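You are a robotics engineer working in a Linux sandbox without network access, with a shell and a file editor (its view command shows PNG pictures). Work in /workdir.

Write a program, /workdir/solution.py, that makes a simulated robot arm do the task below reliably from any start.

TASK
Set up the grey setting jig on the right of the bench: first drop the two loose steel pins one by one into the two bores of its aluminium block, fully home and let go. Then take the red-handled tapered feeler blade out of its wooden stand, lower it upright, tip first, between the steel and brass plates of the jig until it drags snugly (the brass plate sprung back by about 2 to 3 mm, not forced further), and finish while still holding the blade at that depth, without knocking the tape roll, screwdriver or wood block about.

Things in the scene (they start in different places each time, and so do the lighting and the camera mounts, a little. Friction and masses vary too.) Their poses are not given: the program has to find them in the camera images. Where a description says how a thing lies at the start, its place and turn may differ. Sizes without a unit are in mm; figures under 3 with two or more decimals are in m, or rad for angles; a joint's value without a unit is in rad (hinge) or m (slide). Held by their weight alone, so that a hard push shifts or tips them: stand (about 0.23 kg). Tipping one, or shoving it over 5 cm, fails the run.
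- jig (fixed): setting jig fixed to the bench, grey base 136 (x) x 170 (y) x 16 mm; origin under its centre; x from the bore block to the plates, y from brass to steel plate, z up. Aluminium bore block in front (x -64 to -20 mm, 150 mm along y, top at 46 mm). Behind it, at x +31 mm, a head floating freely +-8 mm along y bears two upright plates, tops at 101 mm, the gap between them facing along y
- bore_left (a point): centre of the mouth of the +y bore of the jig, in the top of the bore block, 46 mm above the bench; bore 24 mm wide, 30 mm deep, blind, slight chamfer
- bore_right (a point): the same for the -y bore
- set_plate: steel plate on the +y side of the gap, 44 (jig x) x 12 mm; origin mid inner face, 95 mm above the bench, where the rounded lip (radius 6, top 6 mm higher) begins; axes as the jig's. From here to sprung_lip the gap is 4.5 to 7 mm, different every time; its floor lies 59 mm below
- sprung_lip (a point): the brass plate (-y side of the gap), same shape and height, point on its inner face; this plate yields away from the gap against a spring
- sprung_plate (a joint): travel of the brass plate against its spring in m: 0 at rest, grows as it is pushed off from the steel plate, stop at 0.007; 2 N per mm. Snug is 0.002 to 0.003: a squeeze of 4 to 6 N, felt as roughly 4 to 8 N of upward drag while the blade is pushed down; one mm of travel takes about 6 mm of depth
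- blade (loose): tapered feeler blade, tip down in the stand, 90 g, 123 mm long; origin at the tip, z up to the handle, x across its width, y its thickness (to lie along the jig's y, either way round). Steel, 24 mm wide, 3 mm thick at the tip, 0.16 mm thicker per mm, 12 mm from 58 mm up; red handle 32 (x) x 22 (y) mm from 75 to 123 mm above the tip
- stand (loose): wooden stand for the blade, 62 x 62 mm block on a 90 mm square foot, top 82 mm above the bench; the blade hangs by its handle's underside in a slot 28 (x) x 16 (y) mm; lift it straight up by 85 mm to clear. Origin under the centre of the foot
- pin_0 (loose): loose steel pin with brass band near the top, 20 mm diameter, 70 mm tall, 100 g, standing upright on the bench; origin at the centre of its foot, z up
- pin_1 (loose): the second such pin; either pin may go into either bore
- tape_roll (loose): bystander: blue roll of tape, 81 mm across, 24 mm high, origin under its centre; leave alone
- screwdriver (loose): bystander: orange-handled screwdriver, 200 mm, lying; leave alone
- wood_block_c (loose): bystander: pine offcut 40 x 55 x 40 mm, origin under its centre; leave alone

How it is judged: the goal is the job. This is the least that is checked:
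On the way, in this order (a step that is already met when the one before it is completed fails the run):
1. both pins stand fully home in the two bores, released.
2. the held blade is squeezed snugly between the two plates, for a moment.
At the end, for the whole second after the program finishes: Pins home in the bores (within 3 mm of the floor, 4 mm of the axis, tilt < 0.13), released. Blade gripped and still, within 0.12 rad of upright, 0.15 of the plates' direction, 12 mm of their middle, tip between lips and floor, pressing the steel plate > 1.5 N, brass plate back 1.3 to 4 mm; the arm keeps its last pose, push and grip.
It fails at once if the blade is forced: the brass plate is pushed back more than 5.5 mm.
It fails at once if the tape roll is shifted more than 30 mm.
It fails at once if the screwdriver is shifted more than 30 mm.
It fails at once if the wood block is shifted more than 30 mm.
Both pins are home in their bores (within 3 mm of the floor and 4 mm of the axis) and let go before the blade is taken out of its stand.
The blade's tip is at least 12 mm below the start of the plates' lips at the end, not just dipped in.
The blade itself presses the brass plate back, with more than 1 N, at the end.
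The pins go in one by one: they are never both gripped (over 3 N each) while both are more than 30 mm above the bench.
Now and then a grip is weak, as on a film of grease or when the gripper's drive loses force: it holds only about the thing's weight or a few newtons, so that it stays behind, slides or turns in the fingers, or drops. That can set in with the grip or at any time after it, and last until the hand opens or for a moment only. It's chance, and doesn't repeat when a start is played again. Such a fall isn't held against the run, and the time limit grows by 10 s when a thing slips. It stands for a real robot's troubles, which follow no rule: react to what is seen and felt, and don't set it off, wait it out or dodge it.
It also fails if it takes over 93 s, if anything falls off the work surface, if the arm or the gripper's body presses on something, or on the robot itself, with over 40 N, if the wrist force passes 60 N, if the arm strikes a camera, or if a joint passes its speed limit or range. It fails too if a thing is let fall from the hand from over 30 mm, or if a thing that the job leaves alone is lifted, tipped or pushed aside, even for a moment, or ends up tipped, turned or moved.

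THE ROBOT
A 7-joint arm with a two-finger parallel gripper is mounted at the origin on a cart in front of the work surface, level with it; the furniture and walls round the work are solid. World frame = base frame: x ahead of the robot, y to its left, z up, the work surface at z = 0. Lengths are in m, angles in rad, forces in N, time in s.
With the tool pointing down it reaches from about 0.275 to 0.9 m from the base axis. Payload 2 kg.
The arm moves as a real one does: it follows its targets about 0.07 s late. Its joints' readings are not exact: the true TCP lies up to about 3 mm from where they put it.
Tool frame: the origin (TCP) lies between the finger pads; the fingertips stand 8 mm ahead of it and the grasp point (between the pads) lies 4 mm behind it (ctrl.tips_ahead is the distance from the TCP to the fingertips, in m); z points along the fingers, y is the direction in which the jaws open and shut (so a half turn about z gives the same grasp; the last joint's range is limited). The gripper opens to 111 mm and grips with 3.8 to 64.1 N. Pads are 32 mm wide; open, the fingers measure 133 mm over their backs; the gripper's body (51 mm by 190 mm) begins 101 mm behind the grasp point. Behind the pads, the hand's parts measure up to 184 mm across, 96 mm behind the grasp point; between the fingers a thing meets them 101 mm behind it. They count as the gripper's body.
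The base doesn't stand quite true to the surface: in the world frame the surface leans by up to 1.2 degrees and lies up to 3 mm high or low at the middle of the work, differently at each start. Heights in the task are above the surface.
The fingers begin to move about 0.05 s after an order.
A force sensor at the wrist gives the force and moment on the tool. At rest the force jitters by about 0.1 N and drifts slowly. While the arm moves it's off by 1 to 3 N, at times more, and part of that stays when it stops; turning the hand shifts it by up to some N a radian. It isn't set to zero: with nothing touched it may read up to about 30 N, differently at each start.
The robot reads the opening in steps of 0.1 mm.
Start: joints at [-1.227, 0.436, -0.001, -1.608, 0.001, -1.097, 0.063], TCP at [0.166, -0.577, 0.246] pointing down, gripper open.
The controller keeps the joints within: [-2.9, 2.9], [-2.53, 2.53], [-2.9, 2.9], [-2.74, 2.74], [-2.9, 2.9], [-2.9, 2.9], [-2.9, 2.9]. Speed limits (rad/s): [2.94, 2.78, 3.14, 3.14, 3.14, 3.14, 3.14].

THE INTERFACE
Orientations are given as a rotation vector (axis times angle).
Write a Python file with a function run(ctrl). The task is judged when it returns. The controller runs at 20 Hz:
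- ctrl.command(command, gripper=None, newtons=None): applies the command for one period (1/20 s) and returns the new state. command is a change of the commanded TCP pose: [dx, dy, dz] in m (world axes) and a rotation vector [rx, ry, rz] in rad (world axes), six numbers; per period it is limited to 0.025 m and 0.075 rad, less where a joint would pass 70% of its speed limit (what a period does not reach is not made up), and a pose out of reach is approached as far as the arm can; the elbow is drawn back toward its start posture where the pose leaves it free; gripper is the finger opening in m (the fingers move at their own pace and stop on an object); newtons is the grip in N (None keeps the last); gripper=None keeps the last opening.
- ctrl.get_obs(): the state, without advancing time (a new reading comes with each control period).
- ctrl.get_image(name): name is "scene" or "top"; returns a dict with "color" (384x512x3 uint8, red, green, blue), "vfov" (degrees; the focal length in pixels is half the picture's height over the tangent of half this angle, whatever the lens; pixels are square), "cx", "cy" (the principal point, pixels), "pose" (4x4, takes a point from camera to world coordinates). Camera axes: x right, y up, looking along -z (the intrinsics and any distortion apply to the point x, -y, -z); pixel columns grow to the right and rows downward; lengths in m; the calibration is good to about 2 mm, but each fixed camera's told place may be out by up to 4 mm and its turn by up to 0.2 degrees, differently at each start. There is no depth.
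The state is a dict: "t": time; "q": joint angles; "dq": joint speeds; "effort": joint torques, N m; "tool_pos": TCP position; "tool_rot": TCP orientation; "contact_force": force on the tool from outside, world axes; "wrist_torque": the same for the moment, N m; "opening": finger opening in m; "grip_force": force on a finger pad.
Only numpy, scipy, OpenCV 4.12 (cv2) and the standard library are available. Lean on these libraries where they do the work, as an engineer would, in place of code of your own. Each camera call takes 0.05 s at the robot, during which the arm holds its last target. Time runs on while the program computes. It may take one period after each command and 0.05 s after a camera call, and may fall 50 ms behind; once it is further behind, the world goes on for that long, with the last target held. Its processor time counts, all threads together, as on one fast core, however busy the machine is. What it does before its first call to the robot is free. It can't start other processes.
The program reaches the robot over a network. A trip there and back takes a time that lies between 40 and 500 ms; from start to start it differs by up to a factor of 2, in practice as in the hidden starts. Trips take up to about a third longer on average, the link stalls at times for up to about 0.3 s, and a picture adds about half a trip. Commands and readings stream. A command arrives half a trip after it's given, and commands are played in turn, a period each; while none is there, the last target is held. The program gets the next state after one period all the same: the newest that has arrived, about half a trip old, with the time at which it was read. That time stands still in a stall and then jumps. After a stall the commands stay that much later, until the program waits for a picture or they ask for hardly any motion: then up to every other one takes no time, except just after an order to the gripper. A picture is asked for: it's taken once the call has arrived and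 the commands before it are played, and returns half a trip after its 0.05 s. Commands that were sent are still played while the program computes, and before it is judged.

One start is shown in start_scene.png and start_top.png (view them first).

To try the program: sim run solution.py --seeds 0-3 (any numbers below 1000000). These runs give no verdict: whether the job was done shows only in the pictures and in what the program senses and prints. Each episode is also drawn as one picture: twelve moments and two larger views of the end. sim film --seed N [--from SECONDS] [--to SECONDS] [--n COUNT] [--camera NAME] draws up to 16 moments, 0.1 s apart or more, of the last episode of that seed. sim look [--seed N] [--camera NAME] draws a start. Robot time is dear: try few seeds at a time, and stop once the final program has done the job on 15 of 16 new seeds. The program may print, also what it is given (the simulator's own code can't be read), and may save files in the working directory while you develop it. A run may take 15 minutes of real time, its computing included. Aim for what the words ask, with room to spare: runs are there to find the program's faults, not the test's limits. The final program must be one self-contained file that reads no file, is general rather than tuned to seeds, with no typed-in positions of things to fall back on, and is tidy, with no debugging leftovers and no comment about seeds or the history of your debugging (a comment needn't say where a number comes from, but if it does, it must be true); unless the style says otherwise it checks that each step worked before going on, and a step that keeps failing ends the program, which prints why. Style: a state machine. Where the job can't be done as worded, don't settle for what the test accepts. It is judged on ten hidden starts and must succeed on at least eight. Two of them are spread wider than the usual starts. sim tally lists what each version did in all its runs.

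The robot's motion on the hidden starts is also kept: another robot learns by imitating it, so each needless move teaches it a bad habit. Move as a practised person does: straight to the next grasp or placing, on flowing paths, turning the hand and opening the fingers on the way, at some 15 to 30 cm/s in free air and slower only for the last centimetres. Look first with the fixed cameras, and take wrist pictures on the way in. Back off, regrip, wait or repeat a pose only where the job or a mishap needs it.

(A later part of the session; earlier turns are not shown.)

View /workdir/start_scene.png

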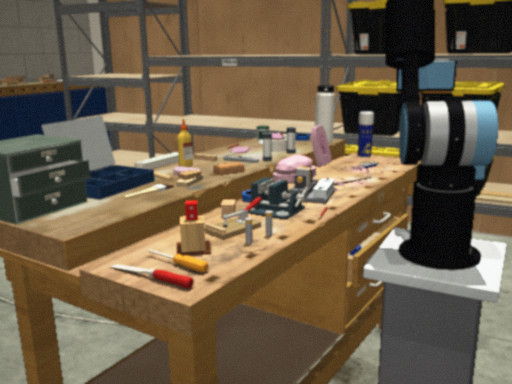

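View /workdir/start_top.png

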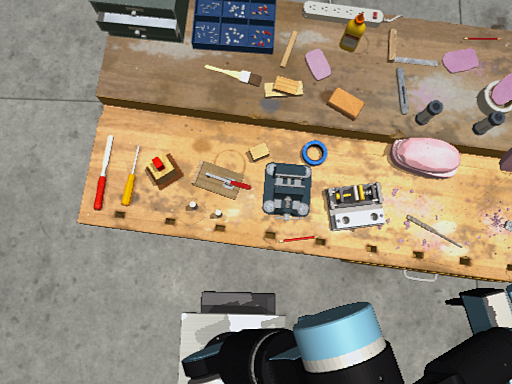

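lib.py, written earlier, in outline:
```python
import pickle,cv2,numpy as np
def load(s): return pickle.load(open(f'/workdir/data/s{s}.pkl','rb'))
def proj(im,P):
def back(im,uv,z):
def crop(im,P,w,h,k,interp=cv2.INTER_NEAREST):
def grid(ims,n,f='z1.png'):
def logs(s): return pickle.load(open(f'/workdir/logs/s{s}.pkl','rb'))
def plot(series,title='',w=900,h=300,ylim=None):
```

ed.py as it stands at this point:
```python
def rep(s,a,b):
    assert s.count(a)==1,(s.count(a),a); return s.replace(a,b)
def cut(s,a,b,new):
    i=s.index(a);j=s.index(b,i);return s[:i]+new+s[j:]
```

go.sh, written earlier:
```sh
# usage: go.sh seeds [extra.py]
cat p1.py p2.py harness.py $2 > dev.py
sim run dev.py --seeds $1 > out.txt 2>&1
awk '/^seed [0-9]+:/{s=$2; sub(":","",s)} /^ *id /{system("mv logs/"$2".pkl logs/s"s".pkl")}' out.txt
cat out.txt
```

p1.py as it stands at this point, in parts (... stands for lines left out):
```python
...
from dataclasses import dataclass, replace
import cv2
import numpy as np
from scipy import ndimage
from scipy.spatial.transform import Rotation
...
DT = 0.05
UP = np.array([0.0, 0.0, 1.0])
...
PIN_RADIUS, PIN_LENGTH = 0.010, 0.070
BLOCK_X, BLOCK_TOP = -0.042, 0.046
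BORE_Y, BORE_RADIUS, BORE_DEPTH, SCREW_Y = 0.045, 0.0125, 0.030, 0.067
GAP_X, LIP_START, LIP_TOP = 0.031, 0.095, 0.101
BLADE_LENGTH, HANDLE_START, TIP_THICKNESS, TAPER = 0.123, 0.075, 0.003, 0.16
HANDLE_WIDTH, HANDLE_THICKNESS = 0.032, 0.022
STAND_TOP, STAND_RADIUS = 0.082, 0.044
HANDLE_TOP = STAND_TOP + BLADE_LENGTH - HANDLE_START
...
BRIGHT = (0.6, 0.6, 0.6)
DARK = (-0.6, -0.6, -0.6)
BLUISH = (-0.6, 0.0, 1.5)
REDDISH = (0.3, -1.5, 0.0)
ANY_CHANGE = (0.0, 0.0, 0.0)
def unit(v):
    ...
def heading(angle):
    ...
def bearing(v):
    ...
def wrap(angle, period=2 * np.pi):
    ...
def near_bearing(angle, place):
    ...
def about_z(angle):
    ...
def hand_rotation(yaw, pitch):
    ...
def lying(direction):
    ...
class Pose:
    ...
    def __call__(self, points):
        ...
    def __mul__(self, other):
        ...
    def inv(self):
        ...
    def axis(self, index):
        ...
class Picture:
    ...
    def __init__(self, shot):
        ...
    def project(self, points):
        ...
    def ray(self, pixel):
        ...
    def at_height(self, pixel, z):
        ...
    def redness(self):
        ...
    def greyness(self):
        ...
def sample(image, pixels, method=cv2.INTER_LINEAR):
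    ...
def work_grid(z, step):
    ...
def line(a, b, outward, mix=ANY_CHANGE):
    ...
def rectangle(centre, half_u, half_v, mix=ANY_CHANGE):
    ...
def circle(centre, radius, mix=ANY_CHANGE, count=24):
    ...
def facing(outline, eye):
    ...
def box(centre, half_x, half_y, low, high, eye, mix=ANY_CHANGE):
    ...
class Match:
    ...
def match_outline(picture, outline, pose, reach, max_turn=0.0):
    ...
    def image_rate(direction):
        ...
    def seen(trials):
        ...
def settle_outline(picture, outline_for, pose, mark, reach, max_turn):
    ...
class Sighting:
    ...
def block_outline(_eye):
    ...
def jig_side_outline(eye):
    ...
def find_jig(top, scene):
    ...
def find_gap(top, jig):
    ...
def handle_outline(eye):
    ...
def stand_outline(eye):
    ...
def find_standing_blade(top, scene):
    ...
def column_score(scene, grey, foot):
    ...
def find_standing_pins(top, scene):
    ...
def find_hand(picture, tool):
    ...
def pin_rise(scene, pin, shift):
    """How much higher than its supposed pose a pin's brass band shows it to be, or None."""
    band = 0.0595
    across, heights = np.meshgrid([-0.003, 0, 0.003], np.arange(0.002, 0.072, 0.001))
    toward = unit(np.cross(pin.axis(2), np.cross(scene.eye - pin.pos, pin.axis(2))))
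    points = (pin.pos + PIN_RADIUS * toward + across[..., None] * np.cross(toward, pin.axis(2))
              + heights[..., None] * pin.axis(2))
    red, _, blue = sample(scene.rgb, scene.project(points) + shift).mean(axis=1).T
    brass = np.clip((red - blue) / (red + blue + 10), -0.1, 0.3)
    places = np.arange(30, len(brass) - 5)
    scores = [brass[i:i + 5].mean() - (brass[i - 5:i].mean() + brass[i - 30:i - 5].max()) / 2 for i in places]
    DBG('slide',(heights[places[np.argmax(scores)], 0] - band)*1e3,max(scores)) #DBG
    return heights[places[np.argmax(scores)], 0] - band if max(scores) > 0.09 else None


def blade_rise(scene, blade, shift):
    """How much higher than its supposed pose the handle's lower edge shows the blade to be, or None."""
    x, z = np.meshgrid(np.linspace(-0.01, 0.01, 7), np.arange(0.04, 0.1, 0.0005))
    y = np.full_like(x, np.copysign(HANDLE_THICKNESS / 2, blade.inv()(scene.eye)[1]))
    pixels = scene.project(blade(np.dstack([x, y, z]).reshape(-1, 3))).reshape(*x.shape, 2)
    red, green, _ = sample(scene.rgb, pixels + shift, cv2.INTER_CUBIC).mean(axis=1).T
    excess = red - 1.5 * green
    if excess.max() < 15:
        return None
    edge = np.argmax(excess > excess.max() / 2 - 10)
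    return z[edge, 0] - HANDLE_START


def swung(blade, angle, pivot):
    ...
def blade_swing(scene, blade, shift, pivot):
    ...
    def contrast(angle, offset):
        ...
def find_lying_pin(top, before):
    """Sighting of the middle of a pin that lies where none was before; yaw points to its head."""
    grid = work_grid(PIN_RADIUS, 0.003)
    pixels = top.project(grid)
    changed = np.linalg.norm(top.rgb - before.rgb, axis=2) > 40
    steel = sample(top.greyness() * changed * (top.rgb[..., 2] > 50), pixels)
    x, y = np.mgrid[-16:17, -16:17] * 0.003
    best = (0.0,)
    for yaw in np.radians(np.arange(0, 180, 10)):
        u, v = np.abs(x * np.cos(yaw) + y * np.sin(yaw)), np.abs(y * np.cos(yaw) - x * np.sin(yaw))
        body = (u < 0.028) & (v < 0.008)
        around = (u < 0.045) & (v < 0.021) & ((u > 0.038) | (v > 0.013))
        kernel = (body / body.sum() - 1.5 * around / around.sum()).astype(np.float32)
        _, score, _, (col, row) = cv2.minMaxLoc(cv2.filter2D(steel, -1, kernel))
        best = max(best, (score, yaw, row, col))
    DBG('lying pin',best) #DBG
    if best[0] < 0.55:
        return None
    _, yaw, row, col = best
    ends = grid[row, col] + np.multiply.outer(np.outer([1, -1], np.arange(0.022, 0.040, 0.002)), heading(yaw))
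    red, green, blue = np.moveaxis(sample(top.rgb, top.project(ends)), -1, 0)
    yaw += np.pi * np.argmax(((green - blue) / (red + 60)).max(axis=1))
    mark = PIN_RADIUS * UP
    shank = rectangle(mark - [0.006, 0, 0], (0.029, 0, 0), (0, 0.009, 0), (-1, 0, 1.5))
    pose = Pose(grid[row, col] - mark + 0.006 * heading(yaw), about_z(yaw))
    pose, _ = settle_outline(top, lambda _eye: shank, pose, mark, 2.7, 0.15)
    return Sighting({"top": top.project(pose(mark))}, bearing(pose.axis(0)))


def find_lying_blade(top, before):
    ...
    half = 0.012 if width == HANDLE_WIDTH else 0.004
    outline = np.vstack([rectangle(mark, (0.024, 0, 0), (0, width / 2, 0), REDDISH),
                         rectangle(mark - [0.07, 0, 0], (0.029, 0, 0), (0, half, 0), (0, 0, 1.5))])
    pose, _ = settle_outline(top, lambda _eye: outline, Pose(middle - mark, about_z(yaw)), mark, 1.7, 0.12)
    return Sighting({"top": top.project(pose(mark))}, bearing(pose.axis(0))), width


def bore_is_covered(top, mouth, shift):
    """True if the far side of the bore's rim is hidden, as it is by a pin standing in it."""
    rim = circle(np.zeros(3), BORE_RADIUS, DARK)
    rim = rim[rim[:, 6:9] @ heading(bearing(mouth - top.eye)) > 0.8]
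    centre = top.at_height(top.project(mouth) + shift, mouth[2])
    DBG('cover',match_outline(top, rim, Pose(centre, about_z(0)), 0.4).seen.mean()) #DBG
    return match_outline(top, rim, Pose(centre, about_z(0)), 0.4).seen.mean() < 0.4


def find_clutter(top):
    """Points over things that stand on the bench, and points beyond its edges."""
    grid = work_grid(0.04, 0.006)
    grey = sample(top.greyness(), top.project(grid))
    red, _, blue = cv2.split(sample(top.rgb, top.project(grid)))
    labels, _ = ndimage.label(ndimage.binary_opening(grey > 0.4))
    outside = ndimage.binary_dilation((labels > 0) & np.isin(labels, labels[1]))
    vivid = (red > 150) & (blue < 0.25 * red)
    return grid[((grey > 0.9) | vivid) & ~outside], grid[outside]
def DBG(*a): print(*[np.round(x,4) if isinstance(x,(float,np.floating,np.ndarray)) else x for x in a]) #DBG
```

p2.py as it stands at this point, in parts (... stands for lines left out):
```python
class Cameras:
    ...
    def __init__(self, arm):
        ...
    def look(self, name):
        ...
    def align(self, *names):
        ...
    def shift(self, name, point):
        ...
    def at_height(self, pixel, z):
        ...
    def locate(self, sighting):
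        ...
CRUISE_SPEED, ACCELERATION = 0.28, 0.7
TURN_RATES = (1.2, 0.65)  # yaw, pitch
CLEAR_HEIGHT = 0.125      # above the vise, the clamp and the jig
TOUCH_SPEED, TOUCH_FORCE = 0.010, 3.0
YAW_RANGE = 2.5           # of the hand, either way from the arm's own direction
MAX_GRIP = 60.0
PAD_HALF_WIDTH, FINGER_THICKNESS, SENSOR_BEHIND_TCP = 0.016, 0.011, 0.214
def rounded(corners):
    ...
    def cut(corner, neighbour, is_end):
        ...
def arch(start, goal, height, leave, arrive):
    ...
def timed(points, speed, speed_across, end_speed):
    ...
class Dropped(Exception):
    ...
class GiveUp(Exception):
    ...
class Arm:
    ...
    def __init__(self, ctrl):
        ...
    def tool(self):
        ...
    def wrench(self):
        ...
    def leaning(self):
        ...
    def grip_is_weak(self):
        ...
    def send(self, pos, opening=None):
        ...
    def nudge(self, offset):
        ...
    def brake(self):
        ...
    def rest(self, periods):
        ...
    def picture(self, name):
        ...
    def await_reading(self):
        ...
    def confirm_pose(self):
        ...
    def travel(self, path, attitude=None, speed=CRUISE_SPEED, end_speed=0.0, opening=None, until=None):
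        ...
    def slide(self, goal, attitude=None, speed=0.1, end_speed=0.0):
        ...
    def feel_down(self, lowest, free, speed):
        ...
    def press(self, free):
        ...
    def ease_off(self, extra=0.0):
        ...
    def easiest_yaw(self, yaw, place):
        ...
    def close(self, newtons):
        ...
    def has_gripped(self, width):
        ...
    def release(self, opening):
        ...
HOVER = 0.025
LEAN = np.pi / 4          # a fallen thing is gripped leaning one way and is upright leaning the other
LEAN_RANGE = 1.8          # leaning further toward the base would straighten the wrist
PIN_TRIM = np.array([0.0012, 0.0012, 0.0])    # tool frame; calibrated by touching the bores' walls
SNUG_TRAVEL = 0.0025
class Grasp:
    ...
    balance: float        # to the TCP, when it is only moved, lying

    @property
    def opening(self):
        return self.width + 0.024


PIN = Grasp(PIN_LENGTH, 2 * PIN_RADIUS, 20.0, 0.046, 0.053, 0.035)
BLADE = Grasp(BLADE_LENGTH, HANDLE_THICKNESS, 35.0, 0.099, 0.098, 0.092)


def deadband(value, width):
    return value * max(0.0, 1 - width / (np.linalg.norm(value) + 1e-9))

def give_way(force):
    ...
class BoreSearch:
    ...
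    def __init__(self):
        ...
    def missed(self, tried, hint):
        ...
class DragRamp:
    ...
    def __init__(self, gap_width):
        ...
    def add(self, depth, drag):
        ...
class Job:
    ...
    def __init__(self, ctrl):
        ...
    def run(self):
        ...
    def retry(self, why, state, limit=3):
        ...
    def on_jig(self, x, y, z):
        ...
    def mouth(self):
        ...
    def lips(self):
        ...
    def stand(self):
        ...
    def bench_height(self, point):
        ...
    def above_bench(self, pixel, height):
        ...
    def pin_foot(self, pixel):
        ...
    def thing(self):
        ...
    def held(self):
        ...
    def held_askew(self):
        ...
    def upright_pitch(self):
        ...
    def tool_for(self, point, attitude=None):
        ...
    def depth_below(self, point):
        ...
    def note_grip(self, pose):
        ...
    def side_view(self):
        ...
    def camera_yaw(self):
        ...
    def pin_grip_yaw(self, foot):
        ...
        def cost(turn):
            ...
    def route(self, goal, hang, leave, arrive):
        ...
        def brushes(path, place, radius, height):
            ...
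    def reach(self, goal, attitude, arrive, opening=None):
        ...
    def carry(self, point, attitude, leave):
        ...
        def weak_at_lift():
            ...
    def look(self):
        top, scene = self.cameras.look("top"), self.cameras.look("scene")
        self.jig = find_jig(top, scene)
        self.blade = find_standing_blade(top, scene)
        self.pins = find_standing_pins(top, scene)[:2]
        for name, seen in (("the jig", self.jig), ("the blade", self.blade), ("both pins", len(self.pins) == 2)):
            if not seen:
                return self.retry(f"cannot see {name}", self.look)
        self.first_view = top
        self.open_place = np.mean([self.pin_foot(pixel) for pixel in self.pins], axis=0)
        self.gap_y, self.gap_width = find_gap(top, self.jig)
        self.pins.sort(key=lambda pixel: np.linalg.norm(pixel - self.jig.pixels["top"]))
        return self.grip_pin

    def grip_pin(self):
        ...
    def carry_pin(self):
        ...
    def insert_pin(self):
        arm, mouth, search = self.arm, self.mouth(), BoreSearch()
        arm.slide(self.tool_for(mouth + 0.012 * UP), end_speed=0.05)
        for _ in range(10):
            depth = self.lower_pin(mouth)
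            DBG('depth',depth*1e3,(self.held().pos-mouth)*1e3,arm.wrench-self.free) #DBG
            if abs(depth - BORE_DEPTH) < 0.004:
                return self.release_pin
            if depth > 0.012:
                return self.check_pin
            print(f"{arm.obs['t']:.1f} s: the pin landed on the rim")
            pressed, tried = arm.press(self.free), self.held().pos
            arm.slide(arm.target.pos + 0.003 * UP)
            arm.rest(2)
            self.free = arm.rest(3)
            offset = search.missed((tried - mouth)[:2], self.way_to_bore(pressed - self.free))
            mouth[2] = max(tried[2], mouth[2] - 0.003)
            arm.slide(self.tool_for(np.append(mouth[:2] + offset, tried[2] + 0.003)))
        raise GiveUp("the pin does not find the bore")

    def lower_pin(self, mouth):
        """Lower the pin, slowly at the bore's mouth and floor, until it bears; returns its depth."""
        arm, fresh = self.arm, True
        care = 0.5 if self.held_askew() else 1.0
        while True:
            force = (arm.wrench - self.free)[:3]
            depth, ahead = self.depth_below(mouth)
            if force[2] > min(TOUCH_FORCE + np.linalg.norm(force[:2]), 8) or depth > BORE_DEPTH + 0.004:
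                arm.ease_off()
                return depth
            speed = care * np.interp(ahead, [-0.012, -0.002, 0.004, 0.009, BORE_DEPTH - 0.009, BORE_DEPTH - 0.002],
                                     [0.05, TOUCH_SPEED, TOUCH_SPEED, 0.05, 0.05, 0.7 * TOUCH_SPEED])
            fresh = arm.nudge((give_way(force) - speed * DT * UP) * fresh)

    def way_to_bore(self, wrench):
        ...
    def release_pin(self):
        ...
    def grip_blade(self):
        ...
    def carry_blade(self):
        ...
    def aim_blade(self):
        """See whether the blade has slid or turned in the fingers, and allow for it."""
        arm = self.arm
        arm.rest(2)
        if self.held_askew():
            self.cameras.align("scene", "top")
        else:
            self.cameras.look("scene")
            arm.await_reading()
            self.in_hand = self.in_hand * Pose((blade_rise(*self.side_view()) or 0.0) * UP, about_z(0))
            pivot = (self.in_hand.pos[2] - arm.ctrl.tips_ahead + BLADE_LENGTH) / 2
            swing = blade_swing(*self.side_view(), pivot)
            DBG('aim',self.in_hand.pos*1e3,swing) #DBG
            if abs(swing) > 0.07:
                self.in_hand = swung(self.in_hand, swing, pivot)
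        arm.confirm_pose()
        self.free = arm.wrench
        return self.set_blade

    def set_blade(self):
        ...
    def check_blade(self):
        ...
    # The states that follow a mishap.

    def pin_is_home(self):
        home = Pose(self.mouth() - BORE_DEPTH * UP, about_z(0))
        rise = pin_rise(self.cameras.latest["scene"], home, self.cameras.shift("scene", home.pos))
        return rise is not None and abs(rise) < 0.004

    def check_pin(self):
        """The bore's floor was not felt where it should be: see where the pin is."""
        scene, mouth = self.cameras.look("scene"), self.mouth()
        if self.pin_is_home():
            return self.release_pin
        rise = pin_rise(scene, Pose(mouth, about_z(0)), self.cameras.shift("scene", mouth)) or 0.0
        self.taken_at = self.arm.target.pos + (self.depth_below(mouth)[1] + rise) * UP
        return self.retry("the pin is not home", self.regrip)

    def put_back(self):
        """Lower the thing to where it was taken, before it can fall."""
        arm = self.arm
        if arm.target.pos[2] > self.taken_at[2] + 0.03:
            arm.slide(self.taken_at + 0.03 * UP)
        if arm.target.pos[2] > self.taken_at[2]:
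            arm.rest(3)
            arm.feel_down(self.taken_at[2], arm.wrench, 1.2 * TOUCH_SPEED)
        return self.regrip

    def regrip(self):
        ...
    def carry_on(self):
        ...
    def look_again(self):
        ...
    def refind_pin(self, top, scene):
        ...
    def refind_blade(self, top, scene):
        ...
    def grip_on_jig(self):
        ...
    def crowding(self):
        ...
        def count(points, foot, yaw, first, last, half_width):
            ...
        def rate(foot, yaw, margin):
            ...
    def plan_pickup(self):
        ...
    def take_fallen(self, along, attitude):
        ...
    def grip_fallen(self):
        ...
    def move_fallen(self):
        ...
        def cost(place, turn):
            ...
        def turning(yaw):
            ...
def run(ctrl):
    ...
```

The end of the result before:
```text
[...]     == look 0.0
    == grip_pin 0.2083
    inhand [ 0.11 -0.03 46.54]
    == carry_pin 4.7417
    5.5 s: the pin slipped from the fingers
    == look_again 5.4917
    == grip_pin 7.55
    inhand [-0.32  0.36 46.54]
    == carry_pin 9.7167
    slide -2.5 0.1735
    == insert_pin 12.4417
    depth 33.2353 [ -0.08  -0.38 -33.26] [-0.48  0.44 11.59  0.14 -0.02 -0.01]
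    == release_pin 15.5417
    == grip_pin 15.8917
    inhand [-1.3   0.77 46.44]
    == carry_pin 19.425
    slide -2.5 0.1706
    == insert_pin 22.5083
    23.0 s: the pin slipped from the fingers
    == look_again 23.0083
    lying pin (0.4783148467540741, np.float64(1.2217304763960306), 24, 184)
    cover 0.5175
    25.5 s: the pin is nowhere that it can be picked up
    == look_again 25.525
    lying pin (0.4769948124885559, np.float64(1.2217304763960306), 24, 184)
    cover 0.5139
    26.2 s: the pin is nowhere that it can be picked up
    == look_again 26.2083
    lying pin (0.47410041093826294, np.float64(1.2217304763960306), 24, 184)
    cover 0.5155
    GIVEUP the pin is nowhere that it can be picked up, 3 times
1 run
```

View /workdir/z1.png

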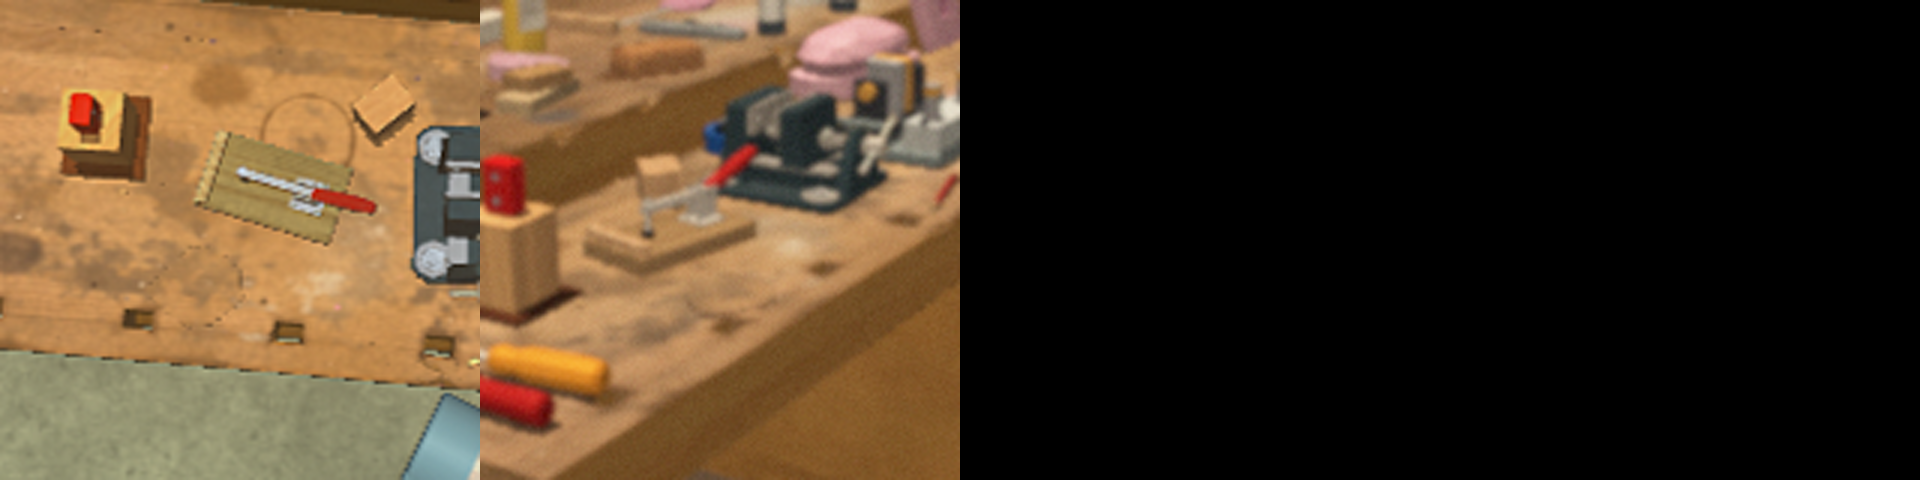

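```bash
cd /workdir; cat > t8.py <<'E'
from lib import *
import p1,sys
from p1 import *
def held(x): return Pose(x[3]['tool_pos'],Rotation.from_rotvec(x[3]['tool_rot']))*Pose(x[4][0],Rotation.from_rotvec(x[4][1]))
I=logs(17)[1];l=[x for x in I if x[0]=='look_again']
grid([crop(x[2],[.44,-.36,.05],50,35,8,cv2.INTER_CUBIC) for x in l[-2:]],2)
o=[]
for s in (9,12,14,15,16,17):
    I=logs(s)[1]
    for i,x in enumerate(I):
        if x[0]=='carry_pin' and x[1]=='scene':
            scene=Picture(x[2]);pin=held(x);shift=I[i+1][5]['scene'][-1][1]
            across, heights = np.meshgrid([-0.003, 0, 0.003], np.arange(-0.015, 0.08, 0.001))
            toward = unit(np.cross(pin.axis(2), np.cross(scene.eye - pin.pos, pin.axis(2))))
            points = (pin.pos + PIN_RADIUS * toward + across[..., None] * np.cross(toward, pin.axis(2))+ heights[..., None] * pin.axis(2))
            red, _, blue = sample(scene.rgb, scene.project(points) + shift).mean(axis=1).T
            o.append(np.hstack([plot([(heights[:,0]*1e3,(red-blue)/(red+blue+10)),(heights[:,0]*1e3,(red-blue)/200)],str(s),w=430,h=240,ylim=(-.1,.6)),crop(x[2],pin([0,0,.04]),12,20,6,cv2.INTER_CUBIC)]))
grid(o,3,'z2.png')
E
python3 t8.py
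```

View /workdir/z1.png

View /workdir/z2.png

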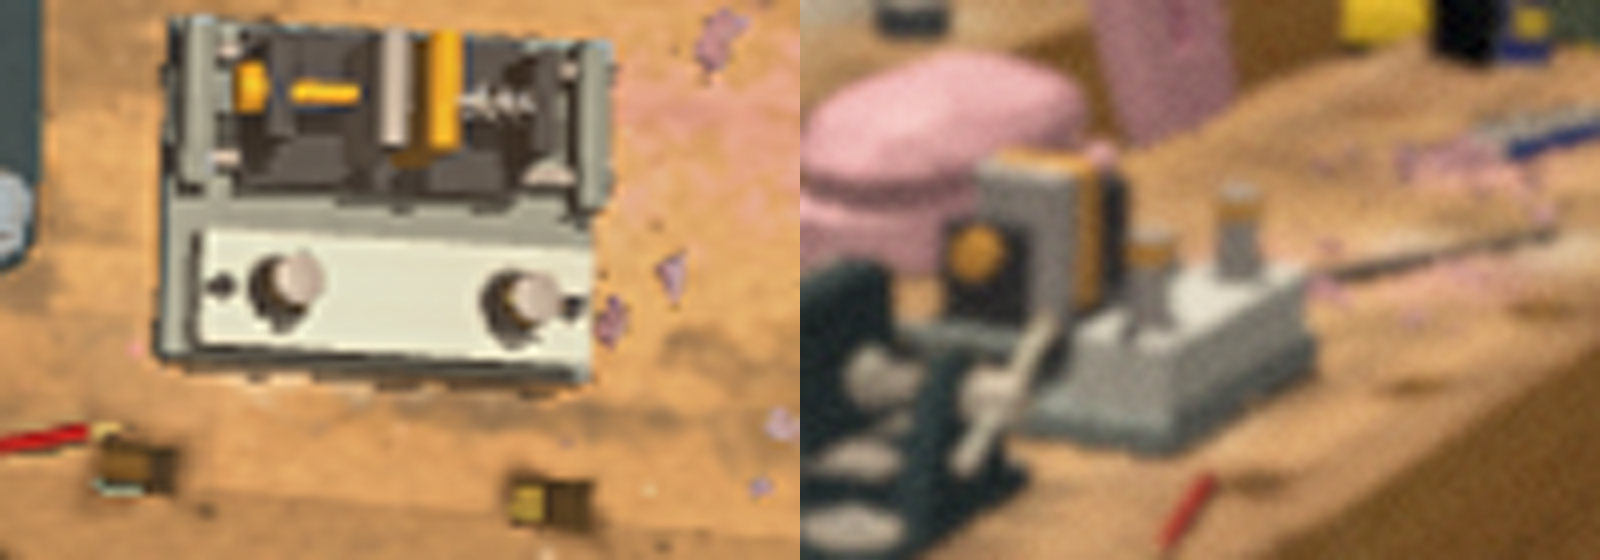

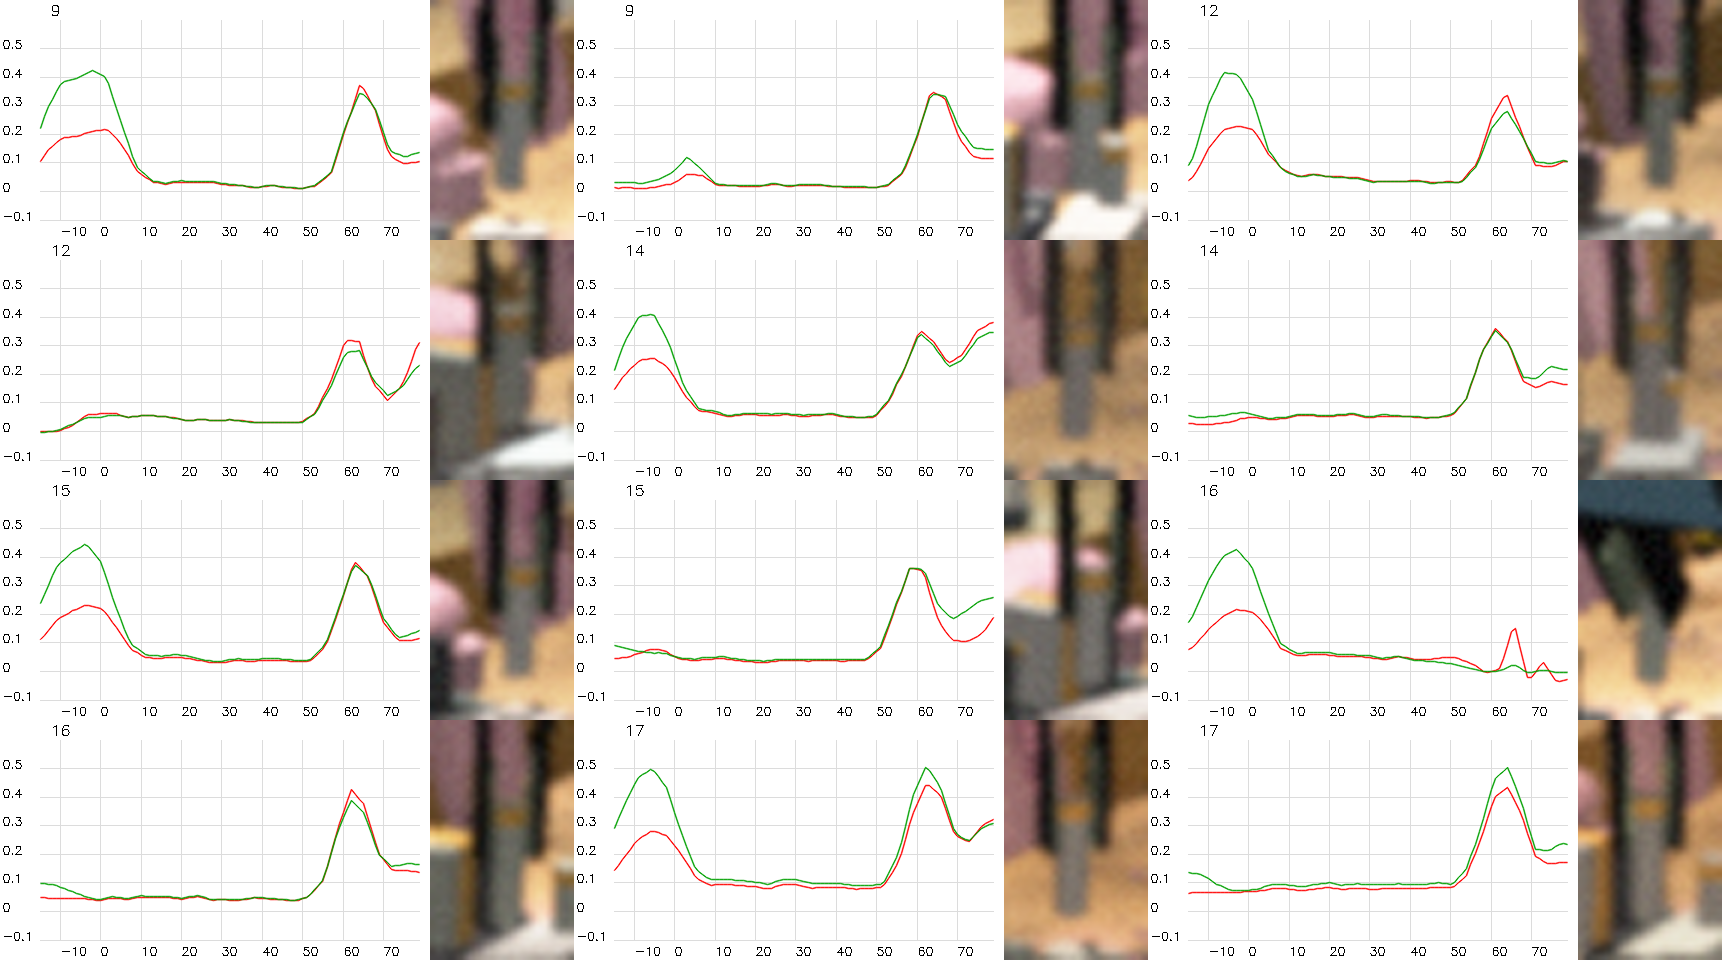

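```bash
cd /workdir; python3 - <<'E'
from ed import *
s=open('p1.py').read()
s=cut(s,"def bore_is_covered","def find_clutter",'''def bore_has_changed(top, before, mouth, shift):
    """True if the bore no longer looks as it did when it was empty."""
    patch = top.project(mouth) + shift + np.mgrid[-5:6, -5:6].T
    likeness = np.corrcoef(sample(top.rgb, patch)[..., 1].ravel(), sample(before.rgb, patch)[..., 1].ravel())[0, 1]
    DBG('cover',likeness) #DBG
    return likeness < 0.8


''')
s=rep(s,"band = 0.0595","band = 0.063")
s=rep(s,"np.arange(0.002, 0.072, 0.001)","np.arange(0.002, 0.075, 0.001)")
s=cut(s,"    brass = np.clip(","def blade_rise",'''    warmth = (red - blue) / (red + blue + 10)
    brass = np.clip(warmth, -0.1, 0.3)
    step, edge = max((brass[i:i + 5].mean() - (brass[i - 5:i].mean() + brass[i - 30:i - 5].max()) / 2, i)
                     for i in range(30, len(brass) - 8))
    peak = edge + np.argmax(ndimage.gaussian_filter1d(warmth, 1.5)[edge:edge + 9])
    DBG('slide',(heights[peak, 0] - band)*1e3,step) #DBG
    return heights[peak, 0] - band if step > 0.09 else None


''')
s=rep(s,'''    steel = sample(top.greyness() * changed * (top.rgb[..., 2] > 50), pixels)''','''    bench = cv2.morphologyEx(before.greyness(), cv2.MORPH_OPEN, np.ones((15, 15))) < 0.3
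    steel = sample(top.greyness() * (changed & bench & (top.rgb[..., 2] > 50)), pixels)''')
open('p1.py','w').write(s)
s=open('p2.py').read()
s=rep(s,"bore_is_covered(top, mouth,","bore_has_changed(top, self.first_view, mouth,")
s=rep(s,'''            if depth > 0.012:
                return self.check_pin
''','''            self.cameras.look("scene")
            if self.pin_is_home():
                return self.release_pin
            if depth > 0.006:
                return self.retry("the pin is not home", self.retake_pin)
''')
s=cut(s,"    def check_pin","    def put_back",'''    def retake_pin(self):
        """The fingers have slid down a pin that stands on the rim: take it by its head again."""
        mouth = self.mouth()
        rise = pin_rise(self.cameras.latest["scene"], Pose(mouth, about_z(0)), self.cameras.shift("scene", mouth))
        self.taken_at = self.arm.target.pos + (self.depth_below(mouth)[1] + (rise or 0.0)) * UP
        return self.regrip

''')
s=rep(s,"[0.05, TOUCH_SPEED, TOUCH_SPEED, 0.05, 0.05, 0.7 * TOUCH_SPEED]","[0.05, TOUCH_SPEED, TOUCH_SPEED, 0.035, 0.035, 0.7 * TOUCH_SPEED]")
s=rep(s,"0.004, 0.009, BORE_DEPTH - 0.009,","0.003, 0.007, BORE_DEPTH - 0.007,")
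s=rep(s,"2 * PIN_RADIUS, 20.0","2 * PIN_RADIUS, 16.0")
open('p2.py','w').write(s)
E
python3 - <<'E'
from lib import *
import p1
from p1 import *
for s in (1,2,3,4,5,6,7,8,9,10,12,14,15,16,17):
    I=logs(s)[1];p1.DBG=lambda *a:0
    top,sc=Picture(I[0][2]),Picture(I[1][2]);j=find_jig(top,sc)
    J=Pose(top.at_height(j.pixels['top'],BLOCK_TOP)-about_z(j.yaw).apply([BLOCK_X,0,BLOCK_TOP]),about_z(j.yaw))
    p=Picture([x for x in I if x[0]=='grip_pin' and x[1]=='top'][-1][2]);r=[];p1.DBG=lambda *a:r.append(a[1])
    for y in (-BORE_Y,BORE_Y): bore_has_changed(p,top,J([BLOCK_X,y,BLOCK_TOP]),0)
    print(s,np.round(r,2),end='; ')
p1.DBG=print
for s in (911,912,913,16,17):
    I=logs(s)[1];find_lying_pin(Picture([x for x in I if x[0]=='look_again' and x[1]=='top'][-1 if s==17 else 0][2]),Picture(I[0][2]))
E
sh go.sh 13 drop2.py | sh f.sh; sh go.sh 17 drop3.py | sh f.sh; python3 t7.py 13 17 >/dev/null
```

View /workdir/z1.png

```text
1 [0.67 1.  ]; 2 [0.71 1.  ]; 3 [0.58 1.  ]; 4 [0.42 1.  ]; 5 [0.51 1.  ]; 6 [0.56 1.  ]; 7 [0.67 1.  ]; 8 [0.74 1.  ]; 9 [0.67 1.  ]; 10 [0.69 1.  ]; 12 [0.68 1.  ]; 14 [0.35 1.  ]; 15 [0.57 1.  ]; 16 [0.59 1.  ]; 17 [0.53 1.  ]; lying pin (0.9439552426338196, np.float64(1.2217304763960306), 55, 206)
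lying pin (0.9301759004592896, np.float64(2.0943951023931953), 84, 218)
lying pin (0.9513331651687622, np.float64(0.8726646259971648), 60, 230)
lying pin (0.8658386468887329, np.float64(1.7453292519943295), 74, 225)
lying pin (0.0, np.float64(2.9670597283903604), 0, 0)
seed 13: ran (56.43 s, 0.53 s of it while the program computed)
  peaks (forces smoothed over 0.04 s; joint_speed as a share of its limit): {'wrist_N': 35.69, 'joint_speed': 0.36}
    == look 0.0
    == grip_pin 0.2083
    inhand [-0.14 -0.11 46.83]
    == carry_pin 5.2
    slide 1.0 0.1984
    == insert_pin 8.5917
    depth 11.5598 [  0.88  -2.04 -11.8 ] [ 1.69 -2.97 19.27 -0.4   0.05  0.02]
    slide 1.0 0.1976
    == release_pin 10.3583
    == grip_pin 10.5583
    inhand [-0.21  0.07 46.94]
    == carry_pin 14.075
    slide 0.0 0.2053
    == insert_pin 17.2583
    18.0 s: the pin slipped from the fingers
    == look_again 18.0083
    lying pin (0.01192419696599245, np.float64(0.0), 64, 259)
    cover 0.5223
    slide 0.0 0.2074
    == release_pin 20.4833
    == grip_blade 20.6667
    inhand [-0.02  0.22 99.76]
    == carry_blade 24.3167
    25.7 s: the blade slipped from the fingers
    == look_again 25.725
    lying blade (9.984603881835938, 14.97690486907959) 1.0
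    == plan_pickup 27.9083
    == move_fallen 27.9083
    move [0.46 0.12 0.01] -0.6233 [0.46 0.09 0.  ] 1.7453 1.2696
    touch [-0.08  0.03  0.76] [ 0.39  0.63 -0.07 -2.08  0.09 -0.44  0.88]
    inhand [-91.72  -0.35  -2.48]
    == grip_fallen 37.3583
    touch [-0.14 -0.25 -0.17] [ 0.64  0.97 -0.13 -1.65 -0.32 -1.22 -0.37]
    inhand [-64.81  -0.33  74.05]
    == carry_blade 43.4083
    == aim_blade 49.8083
    == set_blade 50.3
    == check_blade 54.8
    blade depth 37.1127 onset 21.25 guess 24.3875 k 0.1476 drag 2.2636 slid -1.5 grip 59.6751
    done: pins home, blade held with the brass plate back about 2.5 mm, drag 2.3 N
    DONE
1 run
seed 17: ran (46.01 s, 0.55 s of it while the program computed)
  peaks (forces smoothed over 0.04 s; joint_speed as a share of its limit): {'wrist_N': 2.47, 'joint_speed': 0.37}
    == look 0.0
    == grip_pin 0.2083
    inhand [ 0.1  -0.03 46.55]
    == carry_pin 4.8
    5.3 s: the grip on the pin is weak
    == put_back 5.3
    5.5 s: the pin slipped from the fingers
    == look_again 5.55
    == grip_pin 8.0
    inhand [-0.11  0.4  46.4 ]
    == carry_pin 10.3167
    slide 0.0 0.1715
    == insert_pin 13.05
    depth 34.1129 [ -0.01  -0.24 -34.4 ] [-0.39  0.55  2.33  0.04  0.07 -0.01]
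    slide 0.0 0.1668
    == release_pin 16.575
    == grip_pin 16.775
    inhand [-1.27  0.79 46.42]
    == carry_pin 20.2333
    slide 1.0 0.1665
    == insert_pin 23.3083
    23.8 s: the pin slipped from the fingers
    == look_again 23.8083
    lying pin (0.0, np.float64(2.9670597283903604), 0, 0)
    cover 0.4909
    slide 0.0 0.1666
    == release_pin 26.2833
    == grip_blade 26.4917
    inhand [ 1.47 -0.59 99.33]
    == carry_blade 29.7
    == aim_blade 33.0
    aim [ 1.47  0.   97.83] 0.03
    == set_blade 33.2167
    34.1 s: the blade slipped from the fingers
    == look_again 34.1167
    == grip_on_jig 36.6
    inhand [ 0.06 -0.05 99.15]
    == carry_blade 38.9
    == aim_blade 39.7
    aim [ 0.06  0.   98.65] 0.06
    == set_blade 39.975
    == check_blade 44.375
    blade depth 36.0919 onset 20.0 guess 24.3632 k 0.158 drag 2.193 slid -0.5 grip 34.7141
    done: pins home, blade held with the brass plate back about 2.6 mm, drag 2.2 N
    DONE
1 run
```

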